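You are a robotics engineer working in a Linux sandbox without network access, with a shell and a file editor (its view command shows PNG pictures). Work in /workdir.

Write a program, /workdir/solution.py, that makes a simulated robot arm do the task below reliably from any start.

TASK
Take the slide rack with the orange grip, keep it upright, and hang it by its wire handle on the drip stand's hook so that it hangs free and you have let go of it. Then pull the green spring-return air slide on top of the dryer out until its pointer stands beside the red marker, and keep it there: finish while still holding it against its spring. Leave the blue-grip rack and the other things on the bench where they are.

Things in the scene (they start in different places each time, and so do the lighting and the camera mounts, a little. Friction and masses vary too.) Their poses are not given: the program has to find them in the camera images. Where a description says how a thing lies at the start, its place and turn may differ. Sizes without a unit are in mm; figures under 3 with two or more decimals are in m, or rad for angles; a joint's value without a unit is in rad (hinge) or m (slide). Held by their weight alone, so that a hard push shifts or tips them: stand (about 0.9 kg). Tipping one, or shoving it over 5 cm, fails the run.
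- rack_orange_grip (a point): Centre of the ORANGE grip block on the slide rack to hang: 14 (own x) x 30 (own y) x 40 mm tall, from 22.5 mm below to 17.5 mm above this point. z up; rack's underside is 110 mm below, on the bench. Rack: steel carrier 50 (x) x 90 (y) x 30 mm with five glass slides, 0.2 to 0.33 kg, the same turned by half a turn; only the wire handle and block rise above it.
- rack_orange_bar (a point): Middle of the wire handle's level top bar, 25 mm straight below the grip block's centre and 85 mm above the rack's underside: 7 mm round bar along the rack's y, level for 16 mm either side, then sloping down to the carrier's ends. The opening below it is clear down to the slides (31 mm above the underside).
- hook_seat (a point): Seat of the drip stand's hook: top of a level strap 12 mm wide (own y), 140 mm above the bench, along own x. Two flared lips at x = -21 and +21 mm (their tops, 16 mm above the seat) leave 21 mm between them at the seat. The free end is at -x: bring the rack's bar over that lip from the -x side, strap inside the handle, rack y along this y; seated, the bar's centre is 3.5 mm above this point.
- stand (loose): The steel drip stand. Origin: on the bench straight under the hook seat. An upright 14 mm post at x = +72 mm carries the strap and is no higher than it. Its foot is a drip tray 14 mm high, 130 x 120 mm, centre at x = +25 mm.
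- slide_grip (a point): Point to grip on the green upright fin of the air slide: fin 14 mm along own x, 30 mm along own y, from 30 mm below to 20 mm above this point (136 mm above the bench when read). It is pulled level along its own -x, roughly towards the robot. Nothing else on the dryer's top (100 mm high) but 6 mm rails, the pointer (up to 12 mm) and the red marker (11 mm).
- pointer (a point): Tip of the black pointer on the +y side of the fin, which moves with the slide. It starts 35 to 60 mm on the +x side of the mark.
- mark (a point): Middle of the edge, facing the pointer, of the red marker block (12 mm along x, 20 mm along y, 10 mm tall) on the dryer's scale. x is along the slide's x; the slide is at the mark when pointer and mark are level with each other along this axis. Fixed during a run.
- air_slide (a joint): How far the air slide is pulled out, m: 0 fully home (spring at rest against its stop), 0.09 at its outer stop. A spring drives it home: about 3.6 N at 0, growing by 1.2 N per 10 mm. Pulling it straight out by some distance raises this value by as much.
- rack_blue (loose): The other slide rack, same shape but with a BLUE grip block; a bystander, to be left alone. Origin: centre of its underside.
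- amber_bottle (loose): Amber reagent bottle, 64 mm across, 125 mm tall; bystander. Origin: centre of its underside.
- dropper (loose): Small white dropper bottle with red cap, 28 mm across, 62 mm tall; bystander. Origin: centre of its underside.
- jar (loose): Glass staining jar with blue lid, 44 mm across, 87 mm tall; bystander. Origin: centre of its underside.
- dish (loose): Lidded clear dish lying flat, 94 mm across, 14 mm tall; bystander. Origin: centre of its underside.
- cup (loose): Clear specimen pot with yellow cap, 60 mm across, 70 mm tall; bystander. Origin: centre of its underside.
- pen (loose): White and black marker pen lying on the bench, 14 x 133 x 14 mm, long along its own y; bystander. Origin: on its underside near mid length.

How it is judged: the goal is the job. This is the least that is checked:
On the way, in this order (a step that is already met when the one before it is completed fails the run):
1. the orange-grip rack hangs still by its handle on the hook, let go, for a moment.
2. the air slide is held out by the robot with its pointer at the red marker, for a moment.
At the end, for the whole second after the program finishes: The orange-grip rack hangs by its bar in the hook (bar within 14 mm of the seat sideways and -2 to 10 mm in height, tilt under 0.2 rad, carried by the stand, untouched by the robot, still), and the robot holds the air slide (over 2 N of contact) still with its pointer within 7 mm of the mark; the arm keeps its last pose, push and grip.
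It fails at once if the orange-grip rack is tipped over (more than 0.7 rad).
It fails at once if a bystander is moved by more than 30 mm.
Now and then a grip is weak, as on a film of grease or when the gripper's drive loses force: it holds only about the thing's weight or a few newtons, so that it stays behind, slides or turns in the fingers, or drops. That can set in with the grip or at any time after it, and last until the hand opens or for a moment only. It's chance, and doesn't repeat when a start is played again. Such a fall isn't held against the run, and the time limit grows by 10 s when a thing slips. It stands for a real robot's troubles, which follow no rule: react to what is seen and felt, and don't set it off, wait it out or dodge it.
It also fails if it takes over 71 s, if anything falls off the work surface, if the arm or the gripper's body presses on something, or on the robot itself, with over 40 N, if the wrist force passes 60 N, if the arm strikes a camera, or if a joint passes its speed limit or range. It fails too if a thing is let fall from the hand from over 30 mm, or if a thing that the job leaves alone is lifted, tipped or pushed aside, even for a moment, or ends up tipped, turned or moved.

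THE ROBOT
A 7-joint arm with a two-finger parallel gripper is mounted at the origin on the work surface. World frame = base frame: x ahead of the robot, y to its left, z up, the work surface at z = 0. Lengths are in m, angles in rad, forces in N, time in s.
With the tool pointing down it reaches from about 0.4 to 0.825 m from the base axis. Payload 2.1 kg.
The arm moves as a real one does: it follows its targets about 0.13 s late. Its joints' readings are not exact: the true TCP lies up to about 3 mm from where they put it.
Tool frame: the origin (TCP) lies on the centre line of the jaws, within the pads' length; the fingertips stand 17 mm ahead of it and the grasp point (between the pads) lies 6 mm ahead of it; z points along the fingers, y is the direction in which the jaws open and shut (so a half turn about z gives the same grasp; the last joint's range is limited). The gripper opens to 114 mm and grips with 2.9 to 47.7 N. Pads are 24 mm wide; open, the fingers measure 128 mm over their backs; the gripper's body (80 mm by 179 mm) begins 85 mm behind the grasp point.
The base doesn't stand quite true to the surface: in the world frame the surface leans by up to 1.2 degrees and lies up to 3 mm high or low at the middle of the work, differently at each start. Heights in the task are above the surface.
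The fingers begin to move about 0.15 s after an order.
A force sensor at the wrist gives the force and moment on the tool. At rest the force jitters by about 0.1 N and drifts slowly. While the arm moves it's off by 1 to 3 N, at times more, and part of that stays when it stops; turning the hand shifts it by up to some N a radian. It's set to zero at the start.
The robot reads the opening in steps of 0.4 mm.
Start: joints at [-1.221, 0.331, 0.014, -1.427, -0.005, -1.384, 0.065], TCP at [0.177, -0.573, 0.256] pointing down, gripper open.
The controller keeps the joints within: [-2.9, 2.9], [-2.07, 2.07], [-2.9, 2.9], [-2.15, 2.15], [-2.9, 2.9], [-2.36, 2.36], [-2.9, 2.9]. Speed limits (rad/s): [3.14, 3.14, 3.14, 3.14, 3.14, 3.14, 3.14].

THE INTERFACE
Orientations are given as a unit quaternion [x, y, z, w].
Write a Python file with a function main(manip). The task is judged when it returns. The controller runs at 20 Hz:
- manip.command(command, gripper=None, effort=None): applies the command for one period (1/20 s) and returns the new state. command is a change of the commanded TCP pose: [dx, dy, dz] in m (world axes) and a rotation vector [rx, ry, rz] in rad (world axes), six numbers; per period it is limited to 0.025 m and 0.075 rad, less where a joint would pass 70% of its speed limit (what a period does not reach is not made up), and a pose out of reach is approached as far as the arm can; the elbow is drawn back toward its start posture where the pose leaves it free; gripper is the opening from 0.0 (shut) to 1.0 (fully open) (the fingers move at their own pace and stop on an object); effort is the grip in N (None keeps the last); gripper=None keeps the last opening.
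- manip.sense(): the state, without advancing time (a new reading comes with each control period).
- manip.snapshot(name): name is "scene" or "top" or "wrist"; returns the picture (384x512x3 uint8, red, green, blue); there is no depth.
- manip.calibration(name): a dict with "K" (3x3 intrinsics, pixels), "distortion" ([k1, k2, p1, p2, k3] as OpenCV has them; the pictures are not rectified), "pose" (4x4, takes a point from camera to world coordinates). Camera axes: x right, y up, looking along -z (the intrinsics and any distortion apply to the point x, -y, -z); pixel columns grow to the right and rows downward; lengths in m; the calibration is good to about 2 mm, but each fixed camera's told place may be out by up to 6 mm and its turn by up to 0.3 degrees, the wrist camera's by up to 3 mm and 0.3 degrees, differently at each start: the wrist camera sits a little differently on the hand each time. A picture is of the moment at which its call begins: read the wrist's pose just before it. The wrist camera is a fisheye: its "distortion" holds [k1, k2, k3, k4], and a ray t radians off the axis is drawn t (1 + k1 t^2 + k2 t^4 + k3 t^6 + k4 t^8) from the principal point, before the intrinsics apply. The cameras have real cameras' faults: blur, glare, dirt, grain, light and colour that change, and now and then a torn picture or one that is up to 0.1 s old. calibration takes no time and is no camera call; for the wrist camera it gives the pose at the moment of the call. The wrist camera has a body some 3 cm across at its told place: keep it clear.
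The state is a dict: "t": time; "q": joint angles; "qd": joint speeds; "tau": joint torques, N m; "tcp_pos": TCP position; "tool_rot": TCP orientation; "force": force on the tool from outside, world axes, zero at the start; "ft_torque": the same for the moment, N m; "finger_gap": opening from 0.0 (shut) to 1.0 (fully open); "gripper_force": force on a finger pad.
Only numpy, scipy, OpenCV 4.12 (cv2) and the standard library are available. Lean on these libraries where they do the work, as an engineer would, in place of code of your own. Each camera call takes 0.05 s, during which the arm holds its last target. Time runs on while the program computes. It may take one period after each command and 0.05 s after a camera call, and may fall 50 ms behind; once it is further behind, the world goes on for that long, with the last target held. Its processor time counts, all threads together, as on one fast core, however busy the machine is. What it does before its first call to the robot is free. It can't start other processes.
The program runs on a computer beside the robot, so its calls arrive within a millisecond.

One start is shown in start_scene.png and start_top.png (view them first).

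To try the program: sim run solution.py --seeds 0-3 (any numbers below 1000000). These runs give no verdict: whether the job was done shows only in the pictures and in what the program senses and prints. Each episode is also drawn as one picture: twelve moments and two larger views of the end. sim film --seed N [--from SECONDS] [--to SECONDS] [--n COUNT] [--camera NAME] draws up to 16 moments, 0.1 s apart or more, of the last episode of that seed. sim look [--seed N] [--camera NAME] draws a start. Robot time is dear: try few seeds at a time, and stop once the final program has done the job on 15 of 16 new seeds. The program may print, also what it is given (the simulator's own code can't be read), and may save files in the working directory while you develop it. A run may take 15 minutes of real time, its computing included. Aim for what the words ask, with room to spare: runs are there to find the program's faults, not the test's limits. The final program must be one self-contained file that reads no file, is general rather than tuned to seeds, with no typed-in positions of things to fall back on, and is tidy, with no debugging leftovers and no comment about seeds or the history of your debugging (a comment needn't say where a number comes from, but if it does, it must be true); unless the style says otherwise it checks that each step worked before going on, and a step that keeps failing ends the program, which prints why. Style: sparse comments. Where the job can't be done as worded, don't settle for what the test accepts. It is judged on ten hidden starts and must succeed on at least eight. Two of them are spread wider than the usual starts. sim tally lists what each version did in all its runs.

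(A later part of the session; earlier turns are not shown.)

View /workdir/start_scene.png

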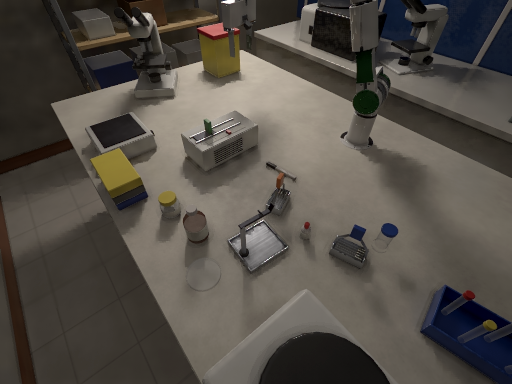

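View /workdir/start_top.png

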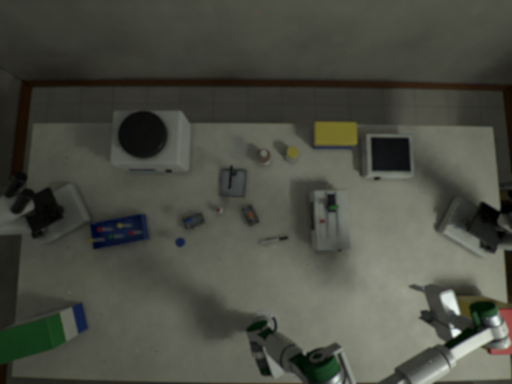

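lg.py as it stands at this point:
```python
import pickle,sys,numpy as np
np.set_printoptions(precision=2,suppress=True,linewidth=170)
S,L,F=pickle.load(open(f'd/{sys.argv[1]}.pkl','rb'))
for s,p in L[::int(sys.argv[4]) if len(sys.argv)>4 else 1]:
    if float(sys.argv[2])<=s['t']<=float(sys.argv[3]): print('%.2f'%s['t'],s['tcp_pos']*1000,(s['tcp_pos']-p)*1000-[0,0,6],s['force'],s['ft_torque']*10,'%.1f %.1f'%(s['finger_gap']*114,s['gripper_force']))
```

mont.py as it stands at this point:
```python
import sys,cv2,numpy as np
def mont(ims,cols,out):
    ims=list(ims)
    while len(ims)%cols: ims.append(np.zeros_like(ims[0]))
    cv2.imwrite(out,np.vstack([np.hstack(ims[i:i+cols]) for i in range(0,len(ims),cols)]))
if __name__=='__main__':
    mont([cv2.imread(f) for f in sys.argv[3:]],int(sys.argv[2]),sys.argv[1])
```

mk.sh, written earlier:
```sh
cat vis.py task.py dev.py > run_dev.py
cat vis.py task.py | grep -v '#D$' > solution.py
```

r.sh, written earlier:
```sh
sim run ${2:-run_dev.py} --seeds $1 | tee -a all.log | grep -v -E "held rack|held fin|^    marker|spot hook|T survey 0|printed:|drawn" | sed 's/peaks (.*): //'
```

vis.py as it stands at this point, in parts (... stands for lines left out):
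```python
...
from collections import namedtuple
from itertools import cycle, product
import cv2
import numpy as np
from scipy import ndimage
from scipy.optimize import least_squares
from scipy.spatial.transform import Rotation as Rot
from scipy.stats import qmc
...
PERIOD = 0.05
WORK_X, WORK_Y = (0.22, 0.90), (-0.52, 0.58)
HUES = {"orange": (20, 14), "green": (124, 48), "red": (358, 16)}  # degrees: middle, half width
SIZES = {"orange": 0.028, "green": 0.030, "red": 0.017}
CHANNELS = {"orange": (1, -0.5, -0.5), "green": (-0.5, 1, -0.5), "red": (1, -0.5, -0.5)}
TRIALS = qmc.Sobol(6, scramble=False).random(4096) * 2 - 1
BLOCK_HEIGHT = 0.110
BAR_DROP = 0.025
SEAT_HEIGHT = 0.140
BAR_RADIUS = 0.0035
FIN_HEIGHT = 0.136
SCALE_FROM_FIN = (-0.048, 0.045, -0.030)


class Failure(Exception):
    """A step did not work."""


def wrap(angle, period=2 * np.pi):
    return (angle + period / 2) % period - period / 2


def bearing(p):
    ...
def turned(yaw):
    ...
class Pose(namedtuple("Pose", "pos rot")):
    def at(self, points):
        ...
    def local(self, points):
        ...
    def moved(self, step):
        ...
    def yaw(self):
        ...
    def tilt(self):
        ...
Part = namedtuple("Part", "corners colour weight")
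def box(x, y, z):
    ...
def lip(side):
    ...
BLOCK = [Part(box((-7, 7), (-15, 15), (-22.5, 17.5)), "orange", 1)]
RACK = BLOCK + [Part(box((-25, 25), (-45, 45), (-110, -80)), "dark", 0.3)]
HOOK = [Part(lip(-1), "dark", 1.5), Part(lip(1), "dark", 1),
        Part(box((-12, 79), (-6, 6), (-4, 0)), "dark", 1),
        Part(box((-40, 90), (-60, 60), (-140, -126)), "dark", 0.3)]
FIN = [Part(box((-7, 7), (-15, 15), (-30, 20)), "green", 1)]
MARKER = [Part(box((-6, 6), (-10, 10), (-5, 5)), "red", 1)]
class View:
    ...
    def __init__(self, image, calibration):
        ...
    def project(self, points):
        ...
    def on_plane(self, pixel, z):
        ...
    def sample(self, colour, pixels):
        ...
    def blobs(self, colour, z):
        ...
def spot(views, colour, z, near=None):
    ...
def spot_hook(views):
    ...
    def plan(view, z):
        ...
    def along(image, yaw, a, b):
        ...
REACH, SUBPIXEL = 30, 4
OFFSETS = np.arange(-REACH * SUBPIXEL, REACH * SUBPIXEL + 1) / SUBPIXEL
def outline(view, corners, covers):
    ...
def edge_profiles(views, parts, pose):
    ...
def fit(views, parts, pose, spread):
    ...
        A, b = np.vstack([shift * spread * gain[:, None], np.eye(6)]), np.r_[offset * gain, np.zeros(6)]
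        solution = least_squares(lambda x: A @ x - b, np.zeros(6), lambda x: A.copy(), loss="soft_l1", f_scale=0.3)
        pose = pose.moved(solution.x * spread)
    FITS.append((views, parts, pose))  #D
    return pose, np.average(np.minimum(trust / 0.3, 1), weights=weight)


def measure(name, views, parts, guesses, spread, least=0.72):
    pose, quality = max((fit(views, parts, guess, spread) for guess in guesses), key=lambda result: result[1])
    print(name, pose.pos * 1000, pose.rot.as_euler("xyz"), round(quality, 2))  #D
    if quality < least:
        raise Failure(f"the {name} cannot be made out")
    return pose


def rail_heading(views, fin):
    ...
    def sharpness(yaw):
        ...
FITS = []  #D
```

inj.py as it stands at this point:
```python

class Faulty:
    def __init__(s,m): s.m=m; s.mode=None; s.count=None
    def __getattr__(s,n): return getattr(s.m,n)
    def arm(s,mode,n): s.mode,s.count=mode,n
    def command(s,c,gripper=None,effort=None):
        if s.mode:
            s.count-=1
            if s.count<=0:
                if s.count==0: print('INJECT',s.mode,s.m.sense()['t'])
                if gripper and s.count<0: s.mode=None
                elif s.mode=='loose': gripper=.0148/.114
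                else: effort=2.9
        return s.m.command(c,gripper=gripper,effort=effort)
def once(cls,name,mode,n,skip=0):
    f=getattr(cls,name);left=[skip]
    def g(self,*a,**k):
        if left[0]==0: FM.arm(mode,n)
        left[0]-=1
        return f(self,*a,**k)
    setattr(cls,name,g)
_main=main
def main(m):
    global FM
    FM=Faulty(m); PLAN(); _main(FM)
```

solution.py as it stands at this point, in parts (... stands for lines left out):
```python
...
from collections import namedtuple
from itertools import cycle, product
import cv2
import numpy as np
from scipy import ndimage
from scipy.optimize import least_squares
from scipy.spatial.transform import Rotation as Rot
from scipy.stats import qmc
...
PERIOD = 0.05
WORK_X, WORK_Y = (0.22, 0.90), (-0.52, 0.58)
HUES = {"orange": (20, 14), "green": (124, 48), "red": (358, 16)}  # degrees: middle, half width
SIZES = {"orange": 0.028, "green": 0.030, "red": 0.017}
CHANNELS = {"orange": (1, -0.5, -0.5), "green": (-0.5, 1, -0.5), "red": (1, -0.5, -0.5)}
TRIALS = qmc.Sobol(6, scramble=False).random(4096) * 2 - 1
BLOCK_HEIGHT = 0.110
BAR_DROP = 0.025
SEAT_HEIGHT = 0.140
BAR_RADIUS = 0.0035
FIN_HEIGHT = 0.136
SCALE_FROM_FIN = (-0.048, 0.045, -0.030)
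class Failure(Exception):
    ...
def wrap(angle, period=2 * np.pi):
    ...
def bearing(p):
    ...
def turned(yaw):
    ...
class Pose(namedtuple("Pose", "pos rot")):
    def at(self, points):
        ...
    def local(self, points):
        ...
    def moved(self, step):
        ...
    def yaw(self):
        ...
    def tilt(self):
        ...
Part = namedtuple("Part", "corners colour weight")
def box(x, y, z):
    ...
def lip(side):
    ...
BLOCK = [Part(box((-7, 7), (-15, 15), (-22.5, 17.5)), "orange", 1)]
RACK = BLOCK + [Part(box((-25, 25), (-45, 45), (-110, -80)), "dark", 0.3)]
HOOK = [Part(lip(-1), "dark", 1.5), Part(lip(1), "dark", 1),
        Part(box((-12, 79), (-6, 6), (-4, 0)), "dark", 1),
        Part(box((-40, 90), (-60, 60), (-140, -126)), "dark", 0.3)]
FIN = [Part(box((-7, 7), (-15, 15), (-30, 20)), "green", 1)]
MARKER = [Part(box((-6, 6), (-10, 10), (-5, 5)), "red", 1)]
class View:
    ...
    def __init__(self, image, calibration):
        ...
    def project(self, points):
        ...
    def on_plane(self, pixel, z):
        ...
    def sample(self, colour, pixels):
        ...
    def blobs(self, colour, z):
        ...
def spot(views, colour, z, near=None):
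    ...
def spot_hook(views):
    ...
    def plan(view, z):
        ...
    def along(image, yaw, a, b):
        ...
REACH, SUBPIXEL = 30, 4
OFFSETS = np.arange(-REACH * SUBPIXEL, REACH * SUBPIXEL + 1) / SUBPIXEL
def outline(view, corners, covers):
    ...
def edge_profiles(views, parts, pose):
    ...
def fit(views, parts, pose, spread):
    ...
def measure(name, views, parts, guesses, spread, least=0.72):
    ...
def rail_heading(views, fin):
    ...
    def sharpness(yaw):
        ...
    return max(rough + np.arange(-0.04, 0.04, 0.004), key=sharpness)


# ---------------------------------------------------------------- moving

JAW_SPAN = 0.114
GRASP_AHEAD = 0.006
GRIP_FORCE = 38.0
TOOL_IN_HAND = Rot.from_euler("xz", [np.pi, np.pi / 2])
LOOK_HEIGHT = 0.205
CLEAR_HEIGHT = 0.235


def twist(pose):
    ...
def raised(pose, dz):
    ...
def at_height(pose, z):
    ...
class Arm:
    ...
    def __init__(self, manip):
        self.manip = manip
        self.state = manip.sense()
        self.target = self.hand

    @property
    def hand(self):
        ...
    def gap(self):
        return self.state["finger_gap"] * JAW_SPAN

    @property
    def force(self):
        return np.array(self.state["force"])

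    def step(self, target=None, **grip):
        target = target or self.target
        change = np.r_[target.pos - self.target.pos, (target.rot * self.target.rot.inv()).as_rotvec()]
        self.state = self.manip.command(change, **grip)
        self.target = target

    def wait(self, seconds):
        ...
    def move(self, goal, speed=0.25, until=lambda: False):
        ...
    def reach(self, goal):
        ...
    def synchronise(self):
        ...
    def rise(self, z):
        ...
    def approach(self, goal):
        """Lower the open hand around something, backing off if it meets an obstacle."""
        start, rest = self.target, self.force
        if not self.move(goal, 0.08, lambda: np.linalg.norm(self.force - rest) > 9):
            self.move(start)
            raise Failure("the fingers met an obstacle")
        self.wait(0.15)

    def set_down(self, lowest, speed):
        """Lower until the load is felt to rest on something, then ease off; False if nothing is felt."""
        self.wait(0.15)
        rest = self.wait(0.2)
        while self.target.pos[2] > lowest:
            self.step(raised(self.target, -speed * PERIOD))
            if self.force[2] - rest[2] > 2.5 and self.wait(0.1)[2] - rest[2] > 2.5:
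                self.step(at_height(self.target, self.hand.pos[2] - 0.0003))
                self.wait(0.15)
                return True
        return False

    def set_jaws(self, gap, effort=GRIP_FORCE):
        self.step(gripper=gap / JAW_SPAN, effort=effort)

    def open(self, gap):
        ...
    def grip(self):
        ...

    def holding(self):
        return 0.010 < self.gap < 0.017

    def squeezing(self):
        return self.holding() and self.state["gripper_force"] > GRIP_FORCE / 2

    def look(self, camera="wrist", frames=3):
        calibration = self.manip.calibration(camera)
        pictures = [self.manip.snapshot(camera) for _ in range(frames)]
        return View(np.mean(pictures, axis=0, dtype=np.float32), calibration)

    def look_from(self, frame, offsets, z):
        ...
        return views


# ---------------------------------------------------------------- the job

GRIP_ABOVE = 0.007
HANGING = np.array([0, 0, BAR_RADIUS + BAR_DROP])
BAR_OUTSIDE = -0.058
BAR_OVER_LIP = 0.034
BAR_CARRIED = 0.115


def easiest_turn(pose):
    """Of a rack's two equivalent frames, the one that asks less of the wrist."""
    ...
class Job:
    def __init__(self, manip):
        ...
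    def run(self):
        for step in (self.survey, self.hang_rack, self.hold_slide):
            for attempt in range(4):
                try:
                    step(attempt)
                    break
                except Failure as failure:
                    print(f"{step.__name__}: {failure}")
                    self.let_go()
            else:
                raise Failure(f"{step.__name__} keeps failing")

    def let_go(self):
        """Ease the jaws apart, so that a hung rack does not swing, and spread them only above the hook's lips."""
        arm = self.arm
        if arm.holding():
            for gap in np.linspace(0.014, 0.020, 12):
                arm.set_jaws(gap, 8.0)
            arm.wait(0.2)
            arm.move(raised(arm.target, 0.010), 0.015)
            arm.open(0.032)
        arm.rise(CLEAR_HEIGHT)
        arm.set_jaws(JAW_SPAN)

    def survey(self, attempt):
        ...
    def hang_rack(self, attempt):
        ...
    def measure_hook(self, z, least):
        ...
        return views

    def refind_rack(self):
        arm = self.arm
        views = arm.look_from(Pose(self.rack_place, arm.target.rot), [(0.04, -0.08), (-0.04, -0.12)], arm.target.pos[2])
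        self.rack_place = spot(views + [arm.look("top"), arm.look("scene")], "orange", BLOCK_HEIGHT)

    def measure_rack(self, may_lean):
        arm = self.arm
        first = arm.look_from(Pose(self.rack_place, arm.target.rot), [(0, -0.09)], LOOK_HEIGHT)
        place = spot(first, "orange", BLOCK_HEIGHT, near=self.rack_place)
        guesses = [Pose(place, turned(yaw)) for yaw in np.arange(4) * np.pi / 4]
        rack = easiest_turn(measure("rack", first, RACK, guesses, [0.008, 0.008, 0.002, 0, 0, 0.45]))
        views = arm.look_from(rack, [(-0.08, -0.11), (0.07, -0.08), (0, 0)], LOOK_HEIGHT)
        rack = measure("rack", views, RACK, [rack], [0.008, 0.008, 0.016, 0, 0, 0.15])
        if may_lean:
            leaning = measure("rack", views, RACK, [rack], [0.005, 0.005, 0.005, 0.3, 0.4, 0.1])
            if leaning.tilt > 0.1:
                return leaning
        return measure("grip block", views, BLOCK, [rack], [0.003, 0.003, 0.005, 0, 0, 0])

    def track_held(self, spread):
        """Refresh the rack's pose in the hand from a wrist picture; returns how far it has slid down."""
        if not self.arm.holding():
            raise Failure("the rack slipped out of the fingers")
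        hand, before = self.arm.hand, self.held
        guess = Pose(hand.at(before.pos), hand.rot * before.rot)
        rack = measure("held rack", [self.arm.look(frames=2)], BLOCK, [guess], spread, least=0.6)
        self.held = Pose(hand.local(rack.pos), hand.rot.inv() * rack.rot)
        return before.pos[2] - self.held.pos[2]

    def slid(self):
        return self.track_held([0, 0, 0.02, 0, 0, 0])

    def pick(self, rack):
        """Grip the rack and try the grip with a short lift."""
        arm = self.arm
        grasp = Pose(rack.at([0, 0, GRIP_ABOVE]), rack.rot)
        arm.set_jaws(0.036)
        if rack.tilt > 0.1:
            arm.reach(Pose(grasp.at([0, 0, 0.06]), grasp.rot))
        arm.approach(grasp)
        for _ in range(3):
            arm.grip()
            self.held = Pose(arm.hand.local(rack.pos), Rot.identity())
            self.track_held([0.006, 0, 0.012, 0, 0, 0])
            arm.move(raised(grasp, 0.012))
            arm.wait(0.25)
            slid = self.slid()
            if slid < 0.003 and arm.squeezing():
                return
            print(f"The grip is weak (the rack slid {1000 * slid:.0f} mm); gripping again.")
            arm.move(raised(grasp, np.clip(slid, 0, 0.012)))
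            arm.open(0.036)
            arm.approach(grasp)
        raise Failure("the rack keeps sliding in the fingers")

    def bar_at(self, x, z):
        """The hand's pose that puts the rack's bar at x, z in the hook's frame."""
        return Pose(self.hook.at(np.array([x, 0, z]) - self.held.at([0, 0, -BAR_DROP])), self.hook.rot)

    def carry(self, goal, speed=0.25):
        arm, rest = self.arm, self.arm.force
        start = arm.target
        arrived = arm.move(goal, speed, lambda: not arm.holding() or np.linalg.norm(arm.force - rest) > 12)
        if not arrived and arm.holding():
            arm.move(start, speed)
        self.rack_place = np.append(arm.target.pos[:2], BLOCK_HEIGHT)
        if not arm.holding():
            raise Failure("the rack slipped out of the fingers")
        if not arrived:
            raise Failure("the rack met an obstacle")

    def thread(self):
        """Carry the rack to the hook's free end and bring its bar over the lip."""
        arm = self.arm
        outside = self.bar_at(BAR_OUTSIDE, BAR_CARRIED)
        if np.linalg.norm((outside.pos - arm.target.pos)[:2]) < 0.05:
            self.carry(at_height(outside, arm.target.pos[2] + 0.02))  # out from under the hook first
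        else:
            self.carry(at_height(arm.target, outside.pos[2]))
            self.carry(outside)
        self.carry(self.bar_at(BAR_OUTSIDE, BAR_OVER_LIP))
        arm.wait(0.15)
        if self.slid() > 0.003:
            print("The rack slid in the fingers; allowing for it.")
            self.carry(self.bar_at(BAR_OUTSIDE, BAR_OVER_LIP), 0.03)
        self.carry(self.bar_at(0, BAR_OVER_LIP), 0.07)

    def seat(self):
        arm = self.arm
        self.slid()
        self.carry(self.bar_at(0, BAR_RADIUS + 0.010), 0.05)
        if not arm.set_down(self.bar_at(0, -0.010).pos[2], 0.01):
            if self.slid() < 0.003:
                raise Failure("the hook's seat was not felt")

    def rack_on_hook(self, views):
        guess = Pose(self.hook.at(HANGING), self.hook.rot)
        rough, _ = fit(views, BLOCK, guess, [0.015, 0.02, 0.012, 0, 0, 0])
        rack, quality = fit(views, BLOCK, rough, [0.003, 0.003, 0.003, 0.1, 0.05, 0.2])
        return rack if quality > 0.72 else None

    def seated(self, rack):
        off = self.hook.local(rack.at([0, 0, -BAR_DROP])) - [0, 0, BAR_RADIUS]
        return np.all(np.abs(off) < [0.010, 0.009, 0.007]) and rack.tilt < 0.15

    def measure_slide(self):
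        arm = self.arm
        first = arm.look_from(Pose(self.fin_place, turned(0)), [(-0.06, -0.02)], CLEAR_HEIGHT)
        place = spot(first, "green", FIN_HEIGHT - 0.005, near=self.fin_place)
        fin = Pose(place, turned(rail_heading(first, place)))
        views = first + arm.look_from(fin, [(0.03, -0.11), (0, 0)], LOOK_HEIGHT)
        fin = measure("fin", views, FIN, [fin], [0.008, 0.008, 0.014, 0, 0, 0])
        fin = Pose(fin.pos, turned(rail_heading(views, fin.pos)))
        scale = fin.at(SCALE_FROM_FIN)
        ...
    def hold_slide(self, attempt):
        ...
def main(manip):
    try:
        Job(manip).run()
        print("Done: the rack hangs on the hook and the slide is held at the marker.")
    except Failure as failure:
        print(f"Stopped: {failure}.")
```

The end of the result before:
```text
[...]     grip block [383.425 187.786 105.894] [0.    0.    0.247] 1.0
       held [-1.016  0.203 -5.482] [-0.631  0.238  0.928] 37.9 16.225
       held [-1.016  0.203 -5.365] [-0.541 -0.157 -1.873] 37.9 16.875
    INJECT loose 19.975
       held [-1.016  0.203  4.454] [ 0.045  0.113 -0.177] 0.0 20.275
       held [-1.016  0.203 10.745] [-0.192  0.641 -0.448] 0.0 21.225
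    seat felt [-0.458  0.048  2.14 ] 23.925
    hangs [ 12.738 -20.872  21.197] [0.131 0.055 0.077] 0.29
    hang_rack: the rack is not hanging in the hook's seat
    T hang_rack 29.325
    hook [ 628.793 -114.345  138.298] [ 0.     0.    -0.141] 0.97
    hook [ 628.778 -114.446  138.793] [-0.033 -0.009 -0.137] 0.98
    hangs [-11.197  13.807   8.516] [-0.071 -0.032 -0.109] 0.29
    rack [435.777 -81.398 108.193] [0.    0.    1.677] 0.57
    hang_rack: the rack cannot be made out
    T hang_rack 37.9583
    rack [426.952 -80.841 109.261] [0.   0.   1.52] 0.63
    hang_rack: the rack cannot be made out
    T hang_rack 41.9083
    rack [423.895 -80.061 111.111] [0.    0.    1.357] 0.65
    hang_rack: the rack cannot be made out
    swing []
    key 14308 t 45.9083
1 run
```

```bash
cd /workdir; python3 lg.py 680751 15.8 25.5 2 | cut -c1-140; grep drawn all.log | tail -2; python3 - <<'E'
import pickle,cv2,numpy as np
from mont import mont
o=[]
for k in (680751,14308):
    S,L,F=pickle.load(open(f'd/{k}.pkl','rb'))
    for s in (S[-1],S[-2]):
        im=s[1][80:280,140:400].astype(float);o.append(cv2.resize(np.clip(im/np.percentile(im,95)*220,0,255).astype(np.uint8)[...,::-1],None,fx=2.5,fy=2.5,interpolation=cv2.INTER_CUBIC))
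mont(o,2,'m1.png')
E
```

View /workdir/m1.png

```text
15.89 [454.27 225.72 121.44] [ 0.1  -0.17 -0.05] [ 1.28 -0.46  0.92] [-0.16 -0.95 -0.53] 14.8 5.1
15.99 [453.86 225.65 121.34] [-0.31 -0.23 -0.16] [ 0.86 -0.39  1.16] [0.77 0.19 0.04] 14.1 38.0
16.09 [453.89 225.6  121.29] [-0.28 -0.28 -0.2 ] [ 0.79 -0.49  1.46] [ 0.32 -0.36  0.07] 14.1 28.5
16.19 [453.79 225.55 121.11] [-0.39 -0.33 -0.38] [ 0.87 -0.63  1.38] [ 0.32 -0.52  0.04] 14.1 12.6
16.29 [453.67 225.48 120.94] [-0.5  -0.4  -0.55] [ 0.91 -0.33  1.33] [ 0.27 -0.81  0.04] 14.1 12.4
16.49 [453.55 225.42 120.88] [-0.62 -0.47 -3.13] [ 0.56 -0.43 -0.49] [ 0.15 -0.75  0.04] 14.1 12.4
16.59 [452.93 225.39 122.09] [-1.24 -0.49 -8.88] [ 0.22 -0.72 -1.57] [ 0.12 -0.29 -0.01] 14.1 12.4
16.69 [453.14 225.62 127.13] [-1.03 -0.26 -6.36] [-0.27 -0.23 -0.71] [0.63 0.34 0.09] 14.1 12.4
16.79 [453.39 225.85 131.06] [-0.78 -0.03 -2.43] [ 0.1   0.15 -1.47] [0.58 0.46 0.07] 14.1 12.4
16.89 [453.42 225.8  132.34] [-0.75 -0.08 -1.15] [ 0.16 -0.52 -1.29] [0.56 0.48 0.05] 14.1 12.4
17.09 [453.47 225.66 133.17] [-0.7  -0.22 -0.2 ] [ 0.15 -0.17 -0.74] [0.68 0.46 0.01] 14.1 12.4
17.19 [453.49 225.64 133.24] [-0.68 -0.24  0.34] [ 0.04 -0.01 -1.06] [ 0.63  0.53 -0.01] 14.1 12.4
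17.29 [453.52 225.61 133.25] [-0.65 -0.27  0.35] [ 0.18  0.16 -1.03] [ 0.72  0.47 -0.  ] 14.1 12.4
17.39 [453.87 225.57 133.47] [-0.3  -0.31  0.56] [ 0.39 -0.15 -0.05] [0.38 0.01 0.  ] 16.7 0.0
17.49 [455.33 226.32 133.58] [1.16 0.44 0.68] [ 0.47 -0.54  0.2 ] [ 0.13 -0.09 -0.01] 28.5 0.0
17.59 [455.69 226.64 133.67] [1.51 0.75 0.77] [ 0.29 -0.56  0.18] [ 0.   -0.03  0.01] 35.0 0.0
17.69 [455.38 226.52 133.65] [1.2  0.64 3.14] [ 0.44 -0.29 -0.03] [ 0.13 -0.17 -0.07] 35.8 0.0
17.79 [455.64 226.7  133.01] [1.47 0.81 9.13] [ 0.19 -0.22  0.11] [ 0.14  0.08 -0.01] 36.2 0.0
17.89 [456.92 227.55 128.06] [2.74 1.67 6.57] [ 0.84  0.39 -0.12] [ 0.63 -0.72 -0.01] 36.2 0.0
17.99 [455.65 226.82 124.09] [1.48 0.94 2.6 ] [0.16 0.24 0.15] [ 0.02 -0.26  0.04] 36.2 0.0
18.09 [455.22 226.54 122.74] [1.05 0.66 1.25] [ 0.14 -0.13 -0.15] [ 0.09 -0.07 -0.03] 36.2 0.0
18.19 [454.87 226.31 122.22] [0.7  0.43 0.73] [ 0.26 -0.68 -0.15] [ 0.12 -0.02 -0.01] 36.2 0.0
18.29 [454.65 226.2  121.92] [0.48 0.32 0.42] [ 0.22 -0.45  0.19] [ 0.07 -0.2  -0.05] 27.8 0.0
18.39 [454.46 226.18 121.76] [0.29 0.29 0.27] [ 0.44 -0.69  0.53] [0.48 0.4  0.07] 14.8 0.2
18.49 [454.33 226.16 121.68] [0.16 0.28 0.19] [ 0.18 -0.25  0.71] [ 0.78  0.48 -0.02] 14.1 37.9
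18.59 [454.18 226.22 121.71] [0.   0.34 0.22] [-0.1   0.28  0.63] [1.43 0.83 0.  ] 14.1 33.8
18.69 [454.16 226.22 121.7 ] [-0.01  0.34  0.21] [ 0.24 -0.02  1.11] [ 1.32  0.73 -0.01] 14.1 25.8
18.79 [454.17 226.17 121.67] [0.   0.29 0.18] [ 0.41 -0.12  1.99] [ 1.57  0.87 -0.  ] 14.1 25.7
18.99 [454.21 226.14 121.65] [ 0.03  0.26 -2.36] [0.27 0.11 1.94] [ 1.81  1.13 -0.02] 14.1 25.7
19.09 [452.7  224.99 121.69] [-1.47 -0.89 -9.28] [ 0.31 -0.53 -2.85] [ 0.35 -0.78  0.05] 14.1 25.7
19.19 [449.9  223.29 125.38] [-4.28 -2.6  -8.11] [ 0.01 -0.76 -2.48] [ 0.23  0.04 -0.03] 14.1 25.7
19.29 [452.23 224.57 129.8 ] [-1.94 -1.31 -3.69] [-0.21  0.65 -1.41] [0.32 0.19 0.02] 14.1 25.7
19.39 [454.24 225.85 131.75] [ 0.07 -0.03 -1.74] [ 0.05 -0.1  -1.82] [ 0.76 -0.21  0.01] 14.1 25.7
19.59 [454.13 225.85 132.91] [-0.04 -0.03 -0.77] [ 0.1   0.2  -2.14] [0.32 0.   0.01] 14.1 25.7
19.69 [454.07 225.86 133.65] [-0.1  -0.03 -4.09] [ 0.43 -0.19 -2.04] [ 0.35 -0.15  0.04] 14.1 25.7
19.79 [453.77 225.72 137.69] [ -0.41  -0.16 -12.35] [-0.13 -0.55 -3.15] [ 0.24 -0.12  0.06] 14.1 25.7
19.89 [453.68 225.92 149.02] [ -0.5    0.04 -22.04] [ 1.04 -1.46 -2.5 ] [ 0.26 -0.19  0.08] 14.1 25.7
19.99 [453.91 226.08 168.57] [ -0.26   0.2  -29.93] [ 1.66 -0.89 -0.97] [ 0.33 -0.19  0.01] 14.1 25.7
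20.09 [454.28 226.02 194.55] [  0.11   0.14 -33.71] [ 0.68 -2.43 -3.18] [ 0.18 -0.2   0.01] 14.1 25.7
20.19 [454.62 225.97 223.52] [  0.45   0.09 -32.17] [ 0.95 -0.89 -3.03] [ 0.13 -0.09 -0.02] 14.1 25.7
20.29 [454.72 226.08 251.01] [  0.55   0.2  -25.73] [ 0.14 -1.78 -1.41] [ 0.32 -0.04  0.01] 14.1 25.7
20.39 [454.66 226.26 272.9 ] [  0.48   0.38 -16.12] [ 0.91  0.85 -1.55] [ 0.33 -0.05  0.06] 14.1 25.7
20.49 [454.51 226.25 286.62] [ 0.33  0.37 -6.47] [ 0.42  0.87 -0.66] [ 0.31 -0.11  0.05] 14.1 25.7
20.59 [454.18 226.23 291.98] [-0.04  0.48 -1.3 ] [ 0.68 -0.24 -1.77] [ 0.33 -0.16  0.05] 14.1 25.7
20.69 [453.93 225.9  292.87] [-1.43  3.05 -0.4 ] [ 0.09  0.12 -1.85] [ 0.53 -0.04  0.02] 14.1 25.7
20.79 [454.87 223.64 293.  ] [-4.17 10.17 -0.28] [-0.21  0.22 -2.5 ] [ 0.68  0.11 -0.04] 14.1 25.7
20.89 [458.25 215.99 293.07] [-7.63 19.99 -0.2 ] [ 0.97  1.93 -2.15] [ 1.28  0.15 -0.03] 14.1 25.7
20.99 [464.64 199.86 293.22] [-11.18  29.21  -0.05] [-0.42  1.55 -1.65] [ 1.1   0.13 -0.05] 14.1 25.7
21.09 [474.07 175.94 294.46] [-14.17  36.98   1.19] [ 0.78  0.39 -1.52] [ 1.07  0.49 -0.05] 14.1 25.7
21.19 [486.33 145.49 295.15] [-15.83  42.05   1.87] [ 1.16  0.74 -2.87] [0.85 0.03 0.1 ] 14.1 25.7
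21.29 [500.09 110.78 295.28] [-16.3   43.66   2.01] [ 2.56 -1.44 -3.37] [ 0.53 -0.2   0.  ] 14.1 25.7
21.39 [514.22  74.63 295.37] [-15.48  41.47   2.09] [-0.33 -0.58 -2.88] [ 0.06 -0.19  0.03] 14.1 25.7
21.49 [527.8   39.8  295.81] [-13.19  35.43   2.53] [-0.5   1.18 -0.04] [ 0.16 -0.19  0.01] 14.5 0.0
21.59 [539.18   8.09 296.3 ] [-10.25  25.25   3.03] [-0.78  1.57 -1.17] [-0.07 -0.1   0.04] 14.8 0.0
21.69 [547.82 -14.13 296.22] [-6.83 16.37  2.95] [-0.23  0.58 -0.4 ] [ 0.06 -0.32  0.08] 14.8 0.0
21.79 [553.2  -29.88 296.21] [-3.73  6.42  2.94] [0.49 0.6  0.81] [-0.07 -0.21 -0.03] 14.8 0.0
21.89 [555.81 -37.93 296.13] [-1.5  -0.66  2.86] [ 0.87 -0.64 -0.07] [-0.07 -0.09  0.03] 14.8 0.0
21.99 [556.84 -38.64 295.19] [-0.47 -1.38  3.8 ] [ 0.23  0.04 -0.18] [ 0.32 -0.11  0.05] 14.8 0.0
22.09 [557.65 -37.48 293.87] [ 0.34 -0.21 12.32] [ 0.53 -0.1   0.84] [ 0.3  -0.03  0.02] 14.8 0.0
22.19 [559.   -36.08 284.77] [ 1.69  1.18 21.29] [ 0.96 -0.05  1.45] [ 0.13 -0.15  0.01] 14.8 0.0
22.29 [559.   -35.01 267.48] [ 1.69  2.25 25.41] [0.03 1.14 0.11] [0.42 0.02 0.06] 14.8 0.0
22.39 [558.75 -35.39 247.22] [ 1.44  1.87 23.23] [ 0.41 -0.07 -1.27] [ 0.3  -0.02 -0.04] 14.8 0.0
22.49 [558.43 -35.38 229.2 ] [ 1.12  1.88 15.04] [ 0.54 -0.49 -0.03] [ 0.33 -0.19  0.03] 14.8 0.0
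22.59 [558.09 -35.44 217.96] [0.78 1.82 5.69] [ 1.14 -0.92  0.37] [ 0.09 -0.05  0.04] 14.8 0.0
22.69 [557.95 -35.82 213.98] [0.64 1.44 1.71] [ 0.45 -0.59  0.13] [ 0.19 -0.08 -0.01] 14.8 0.0
22.89 [557.78 -36.77 212.48] [0.47 0.49 0.2 ] [ 0.5  -0.13  0.43] [ 0.33 -0.18  0.04] 14.8 0.0
22.99 [557.64 -37.01 212.1 ] [ 0.33  0.26 -0.17] [0.41 0.02 0.12] [ 0.27 -0.21  0.08] 14.8 0.0
23.09 [557.53 -37.14 211.7 ] [ 0.22  0.12 -0.58] [ 0.35  0.13 -0.02] [ 0.32 -0.17  0.04] 14.5 0.0
23.19 [557.44 -37.19 211.27] [ 0.14  0.07 -1.  ] [ 0.32  0.22 -0.17] [ 0.34 -0.16  0.05] 15.2 0.0
23.29 [557.43 -37.2  211.01] [ 0.12  0.06 -1.26] [0.17 0.18 0.06] [ 0.3  -0.11  0.07] 16.4 0.0
23.39 [557.45 -37.21 211.36] [ 0.14  0.05 -0.91] [0.59 0.04 0.32] [ 0.31 -0.15 -0.02] 17.5 0.0
23.49 [557.43 -37.19 211.74] [ 0.13  0.07 -0.53] [ 0.28  0.05 -0.06] [ 0.39 -0.13  0.07] 18.6 0.0
23.59 [557.43 -37.2  212.04] [ 0.12  0.07 -0.23] [ 0.26 -0.14  0.04] [ 0.32 -0.11  0.01] 19.8 0.0
23.69 [557.4  -37.16 212.19] [ 0.09  0.1  -0.12] [ 0.18  0.18 -0.07] [ 0.28 -0.03  0.05] 19.8 0.0
23.79 [557.44 -37.19 212.38] [ 0.13  0.08 -0.59] [ 0.42  0.18 -0.3 ] [ 0.32 -0.08  0.01] 20.2 0.0
23.89 [557.55 -37.17 212.81] [ 0.24  0.09 -1.93] [ 0.17 -0.01  0.1 ] [ 0.26 -0.11 -0.04] 20.2 0.0
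23.99 [556.65 -37.15 213.55] [-0.66  0.11 -3.72] [ 0.38  0.2  -0.59] [0.35 0.   0.02] 20.2 0.0
24.09 [555.41 -37.18 215.15] [-1.89  0.08 -4.66] [0.24 0.01 0.05] [ 0.26 -0.06 -0.02] 20.2 0.0
24.19 [555.81 -37.2  218.17] [-1.5   0.06 -3.41] [0.47 0.28 0.29] [ 0.35 -0.03  0.08] 20.2 0.0
24.29 [556.71 -37.2  220.57] [-0.6   0.06 -1.67] [0.2  0.19 0.03] [ 0.28 -0.11  0.01] 20.2 0.0
24.39 [557.16 -37.18 221.71] [-0.15  0.08 -0.56] [ 0.51 -0.09 -0.11] [ 0.19 -0.11  0.03] 20.2 0.0
24.49 [557.24 -37.2  222.06] [-0.07  0.06 -0.21] [ 0.19  0.07 -0.11] [ 0.32 -0.12 -0.  ] 20.2 0.0
24.59 [557.31 -37.16 222.16] [ 0.    0.1  -0.11] [0.29 0.2  0.02] [ 0.39 -0.1   0.07] 28.2 0.0
24.69 [557.4  -37.14 222.3 ] [ 0.09  0.12 -0.4 ] [ 0.6  -0.12  0.07] [ 0.33 -0.16  0.  ] 31.6 0.0
24.79 [557.17 -37.14 223.11] [-0.14  0.12 -6.05] [ 1.01  0.14 -0.72] [ 0.41 -0.13  0.05] 32.0 0.0
24.89 [557.13 -37.13 228.53] [-0.18  0.13 -9.76] [-0.22 -0.21 -0.57] [ 0.3  -0.11 -0.02] 32.0 0.0
24.99 [557.66 -37.22 236.68] [ 0.35  0.04 -4.32] [ 0.17 -0.1  -0.8 ] [ 0.28 -0.01  0.05] 32.0 0.0
25.09 [557.74 -37.25 240.56] [ 0.38  0.18 -0.44] [ 0.32 -0.03  0.4 ] [ 0.24 -0.15 -0.01] 32.0 0.0
25.19 [557.58 -37.43 241.11] [-0.79  3.73  0.11] [0.02 0.73 0.15] [ 0.53 -0.04  0.07] 35.0 0.0
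25.29 [558.1  -40.69 242.48] [-3.3  11.73  1.48] [ 0.51  0.89 -0.54] [0.74 0.15 0.06] 46.8 0.0
25.39 [560.16 -49.99 243.08] [-6.46 21.72  2.08] [ 0.2   0.87 -0.19] [ 0.86 -0.06  0.02] 60.1 0.0
25.49 [565.5  -67.51 242.72] [-7.91 29.35  1.72] [1.01 0.89 0.44] [0.58 0.   0.02] 73.4 0.0
seed 204 drawn, picture: /workdir/pics/film_18_204.png
seed 205 drawn, picture: /workdir/pics/film_19_205.png
```

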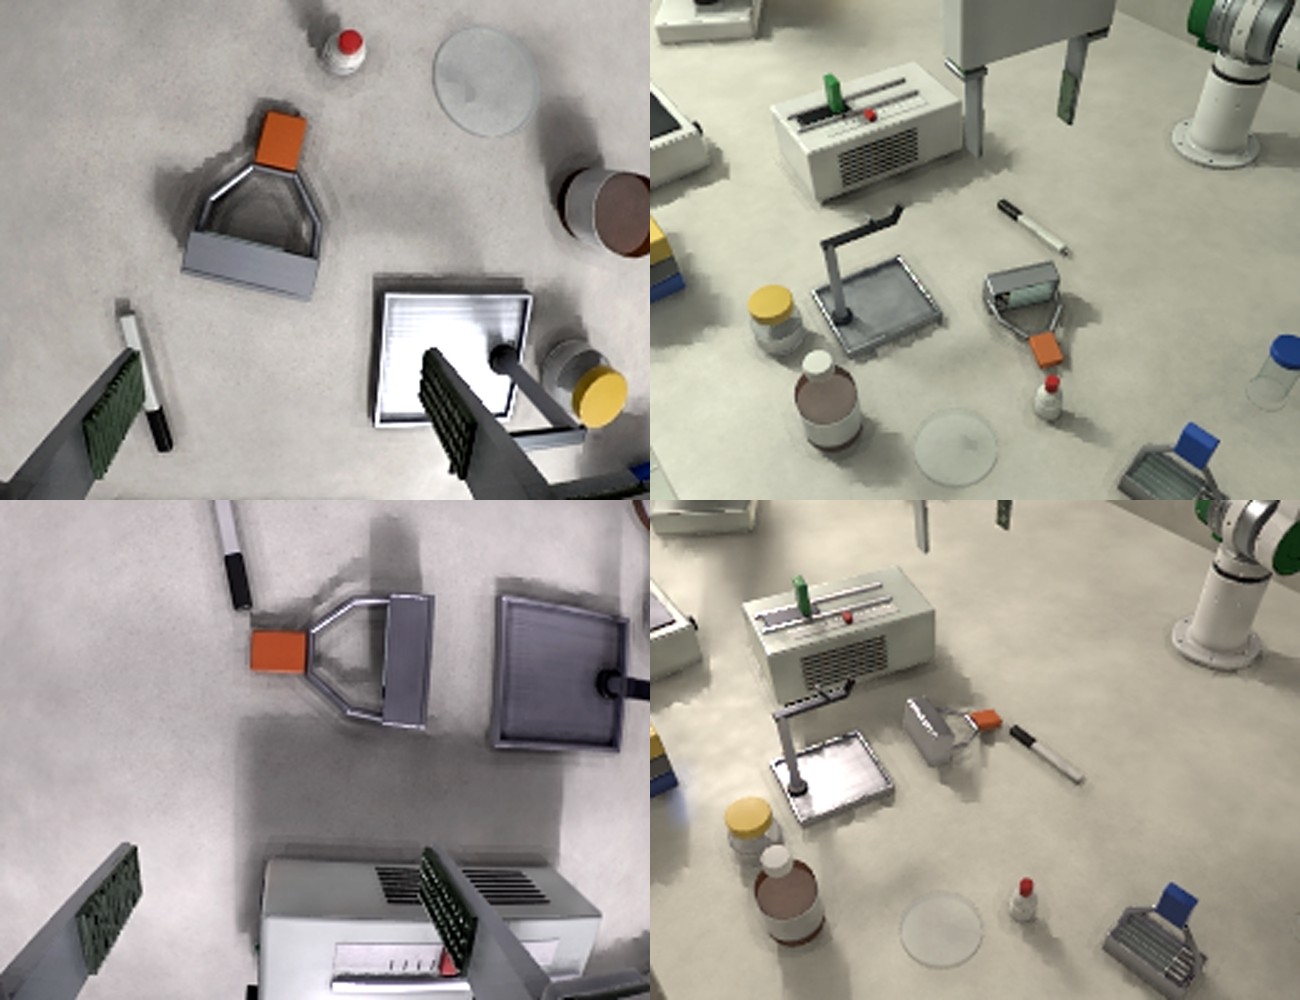

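```bash
cd /workdir; python3 - <<'E'
s=open('task.py').read()
def rep(a,b):
    global s
    assert s.count(a)==1,(a,s.count(a))
    s=s.replace(a,b)
rep("GRIP_FORCE = 38.0","GRIP_FORCE, MAX_GRIP_FORCE = 32.0, 47.0")
rep("        self.target = self.hand\n","        self.target = self.hand\n        self.effort = GRIP_FORCE\n")
rep("target=None, **grip","target=None, gripper=None");rep("change, **grip","change, gripper=gripper, effort=self.effort")
rep("        self.step(gripper=gap / JAW_SPAN, effort=effort)","        self.effort = effort\n        self.step(gripper=gap / JAW_SPAN)")
rep("return 0.010 < self.gap < 0.017",'return 0.010 < self.gap < 0.017 and self.state["gripper_force"] > 0.3')
rep("> GRIP_FORCE / 2","> 0.88 * GRIP_FORCE")
rep("BAR_OUTSIDE = -0.058","BAR_OUTSIDE = -0.068")
rep("        if arm.holding():\n            for gap","        if 0.010 < arm.gap < 0.020:\n            for gap")
a=s.index("    def measure_rack");b=s.index("    def track_held")
s=s[:a]+'''    def measure_rack(self, may_lean):
        arm = self.arm
        first = arm.look_from(Pose(self.rack_place, arm.target.rot), [(0, -0.09)], LOOK_HEIGHT)
        place = spot(first, "orange", BLOCK_HEIGHT, near=self.rack_place)
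        guesses = [Pose(place, turned(yaw)) for yaw in np.arange(4) * np.pi / 4]
        rack = easiest_turn(measure("rack", first, RACK, guesses, [0.008, 0.008, 0.002, 0, 0, 0.45], least=0))
        views = arm.look_from(rack, [(-0.08, -0.11), (0.07, -0.08), (0, 0)], LOOK_HEIGHT)
        rack, _ = fit(views, RACK, rack, [0.008, 0.008, 0.016, 0, 0, 0.2])
        if may_lean:
            leaning, _ = fit(views, RACK, rack, [0.005, 0.005, 0.005, 0.3, 0.4, 0.1])
            if leaning.tilt > 0.1:
                rack = leaning
        return measure("upright rack", views, BLOCK, [rack], [0.003, 0.003, 0.005, 0, 0, 0])

'''+s[b:]
a=s.index("    def pick");b=s.index("    def rack_on_hook")
s=s[:a]+'''    def pick(self, rack):
        """Grip the rack and lift it, putting it down for a fresh grip if it starts to slide."""
        arm = self.arm
        grasp = Pose(rack.at([0, 0, GRIP_ABOVE]), rack.rot)
        stages = [raised(grasp, 0.012)]
        if not self.by_hook(rack.pos):
            stages.append(at_height(grasp, self.hook.pos[2] + BAR_CARRIED + BAR_DROP + GRIP_ABOVE))
        arm.set_jaws(0.036)
        if rack.tilt > 0.1:
            arm.reach(Pose(grasp.at([0, 0, 0.06]), grasp.rot))
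        for _ in range(4):
            arm.approach(grasp)
            arm.grip()
            self.held = Pose(arm.hand.local(rack.pos), Rot.identity())
            self.track_held([0.006, 0, 0.012, 0, 0, 0])
            slid = 0
            for stage in stages:
                firm = arm.move(stage, until=lambda: not arm.squeezing())
                arm.tighten_if_weak()
                arm.wait(0.15)
                slid += self.slid()
                if slid > 0.003 or not (firm and arm.squeezing()):
                    break
            else:
                return
            print(f"The grip is weak (the rack slid {1000 * slid:.0f} mm); gripping again.")
            rest = arm.force
            arm.move(raised(grasp, max(slid, 0)), 0.12, lambda: arm.force[2] - rest[2] > 8)
            arm.wait(0.1)
            arm.open(0.036)
        raise Failure("the rack keeps sliding in the fingers")

    def by_hook(self, place):
        """Whether a rack here would catch the hook if lifted straight up."""
        x, y, _ = self.hook.local(place)
        return -0.08 < x < 0.08 and abs(y) < 0.06

    def bar_at(self, x, z):
        """The hand's pose that puts the rack's bar at x, z in the hook's frame."""
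        return Pose(self.hook.at(np.array([x, 0, z]) - self.held.at([0, 0, -BAR_DROP])), self.hook.rot)

    def carry(self, goal, speed=0.25):
        arm = self.arm
        start, rest = arm.target, arm.force

        def trouble():
            arm.tighten_if_weak()
            return not arm.holding() or np.linalg.norm(arm.force - rest) > 12

        arrived = arm.move(goal, speed, trouble)
        if not arrived and arm.holding():
            arm.move(start, speed)
            raise Halt("the rack met an obstacle and is still in the hand")
        self.rack_place = np.append(arm.target.pos[:2], BLOCK_HEIGHT)
        if not arrived:
            raise Failure("the rack slipped out of the fingers")

    def thread(self):
        """Carry the rack to the hook's free end and bring its bar over the lip."""
        arm = self.arm
        self.carry(at_height(self.bar_at(BAR_OUTSIDE, 0), max(arm.target.pos[2], self.hook.pos[2] + 0.005)))
        self.carry(self.bar_at(BAR_OUTSIDE, BAR_OVER_LIP))
        if self.slid() > 0.003:
            print("The rack slid in the fingers; allowing for it.")
            arm.effort = MAX_GRIP_FORCE
            self.carry(self.bar_at(BAR_OUTSIDE, BAR_OVER_LIP), 0.03)
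        self.carry(self.bar_at(0, BAR_OVER_LIP), 0.08)

    def seat(self):
        arm = self.arm
        self.slid()
        self.carry(self.bar_at(0, BAR_RADIUS + 0.010), 0.05)
        if not arm.set_down(self.bar_at(0, -0.010).pos[2]):
            raise Failure("the hook's seat was not felt")
        print("seat felt", self.hook.local(arm.hand.at(self.held.at([0, 0, -BAR_DROP]))) * 1000, arm.state["t"])  #D

'''+s[b:]
rep("def set_down(self, lowest, speed):","def set_down(self, lowest, speed=0.01):")
rep("    def look(self","    def tighten_if_weak(self):\n        if not self.squeezing():\n            self.effort = MAX_GRIP_FORCE\n\n    def look(self")
rep('''        rack = measure("held rack", [self.arm.look(frames=2)], BLOCK, [guess], spread, least=0.6)
        self.held = Pose(hand.local(rack.pos), hand.rot.inv() * rack.rot)
        print("   held", ''','''        rack, quality = fit([self.arm.look(frames=2)], BLOCK, guess, spread)
        if quality > 0.72:
            self.held = Pose(hand.local(rack.pos), hand.rot.inv() * rack.rot)
        print("   held", round(quality, 2), ''')
rep("    except Failure as failure:\n        print(f\"Stopped","    except (Failure, Halt) as failure:\n        print(f\"Stopped")
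s=s.replace("> 0.72","> GOOD_FIT")
open('task.py','w').write(s)
s=open('vis.py').read()
rep('''    """A step did not work."""
''','''    """A step did not work; it is safe to let go and try again."""


class Halt(Exception):
    """A step did not work, and letting go would drop the rack."""
''')
rep("least=0.72","least=GOOD_FIT");rep("TRIALS =","GOOD_FIT = 0.72\nTRIALS =")
open('vis.py','w').write(s)
s=open('dev.py').read()
rep("    finally:","    except (Failure,Halt) as e: print('STOPPED',e)\n    finally:")
open('dev.py','w').write(s)
s=open('inj.py').read()
rep("gripper=.0148/.114","gripper=.0148/.114 if s.count>-5 else 0.0")
open('inj.py','w').write(s)
E
sh mk.sh
(cat run_dev.py inj.py; echo "def PLAN(): once(Job,'slid','weak',5,0); once(Job,'seat','loose',1,0)") > inj_b.py
(cat run_dev.py inj.py; echo "def PLAN(): once(Job,'slid','loose',7,0)") > inj_c.py
sh r.sh 206 inj_b.py; sh r.sh 207 inj_c.py
```

```text
seed 206: ran (42.53 s, 0.93 s of it while the program computed)
  {'wrist_N': 9.52, 'joint_speed': 0.45}
    T hang_rack 3.45
    hook [682.364  60.373 134.565] [ 0.     0.    -0.071] 0.96
    hook [682.594  60.495 135.374] [ 0.029  0.009 -0.076] 0.99
    rack [537.467 406.144 105.873] [0.   0.   0.66] 0.97
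    upright rack [537.714 405.373 101.251] [0.    0.    0.748] 1.0
       held 0.95 [ 0.309 -0.052 -5.13 ] [0.164 0.194 1.248] 32.0 16.7917
       held 0.96 [ 0.309 -0.052 -5.315] [-0.259 -0.108 -1.632] 32.0 17.3417
    INJECT weak 17.6417
       held 0.94 [ 0.309 -0.052 -5.687] [ 0.391  0.182 -0.741] 2.9 17.8417
    The grip is weak (the rack slid 1 mm); gripping again.
       held 0.95 [ 0.249 -0.139 -5.682] [-0.168 -0.116  1.174] 31.9 19.9417
       held 0.95 [ 0.249 -0.139 -5.847] [ 0.587  0.11  -1.567] 31.9 20.4917
       held 0.95 [ 0.249 -0.139 -5.71 ] [-0.019 -0.054 -2.293] 31.9 21.7417
       held 0.95 [ 0.249 -0.139 -5.717] [ 1.154 -0.664 -3.58 ] 31.9 24.0417
       held 0.99 [ 0.249 -0.139 -5.668] [ 0.192 -0.581 -1.748] 31.9 25.0417
    INJECT loose 25.1417
    hang_rack: the rack slipped out of the fingers
    T hang_rack 27.6417
    hook [682.308  60.533 135.078] [ 0.     0.    -0.072] 0.91
    hook [682.395  60.465 136.239] [ 0.03   0.007 -0.075] 0.91
    hangs [ 1.612 -0.434 -5.224] [-0.02  -0.004  0.052] 0.94
    T hold_slide 31.4917
    fin [ 598.037 -327.922  131.305] [0.    0.    0.188] 0.97
    pull [-44.232  44.217 -31.002]
    left -4.8 [ 9.033 -2.111  1.156] -2.23
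    left -0.5 [ 9.573 -2.34   0.662] -2.24
    swing []
    key 690728 t 41.2333
1 run
seed 207: ran (54.83 s, 0.68 s of it while the program computed)
  {'wrist_N': 10.59, 'joint_speed': 0.46}
    T hang_rack 3.45
    hook [638.534 -72.192 139.129] [0.    0.    0.049] 0.93
    hook [638.116 -72.107 139.321] [ 0.033 -0.014  0.046] 0.95
    rack [382.957 304.57  100.526] [0.   0.   1.55] 0.96
    upright rack [382.897 300.59  111.596] [0.    0.    1.554] 1.0
       held 1.0 [-1.447  0.217 -5.831] [-0.335  0.584  1.234] 32.0 17.975
       held 1.0 [-1.447  0.217 -5.957] [-0.502  0.117 -3.034] 32.0 18.525
    INJECT loose 18.925
    hang_rack: the rack slipped out of the fingers
    T hang_rack 21.475
    rack [354.918 291.991  98.735] [0.    0.    1.584] 0.99
    upright rack [354.71  292.407 112.188] [0.    0.    1.598] 1.0
       held 1.0 [-1.533  0.393 -5.934] [-0.567  0.422  2.123] 31.9 31.3167
       held 1.0 [-1.533  0.393 -6.207] [ 0.092  0.559 -2.665] 31.9 31.8667
       held 1.0 [-1.533  0.393 -5.872] [-0.371 -0.265 -3.223] 31.9 33.1167
       held 1.0 [-1.533  0.393 -5.376] [ 0.154  0.727 -3.056] 31.9 36.0667
       held 1.0 [-1.533  0.393 -5.961] [ 0.026  0.142 -2.571] 31.9 37.0667
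    seat felt [ 1.268 -0.042  2.733] 39.5167
    hangs [ 2.524  0.678 -1.428] [-0.019  0.033 -0.068] 0.99
    T hold_slide 44.6667
    fin [ 593.643 -304.015  133.323] [ 0.   0.  -0.1] 1.0
    pull [-44.459  45.491 -28.537]
    left -5.7 [ 7.684 -3.699  2.572] -1.91
    left -0.5 [ 8.507 -4.128  2.216] -1.91
    swing [3.  3.3 3.4 3.1 3.3 3.3 3.3 3.3 3.4 3.2 3.2 3.3 3.3 3.2]
    key 648206 t 53.5333
1 run
```

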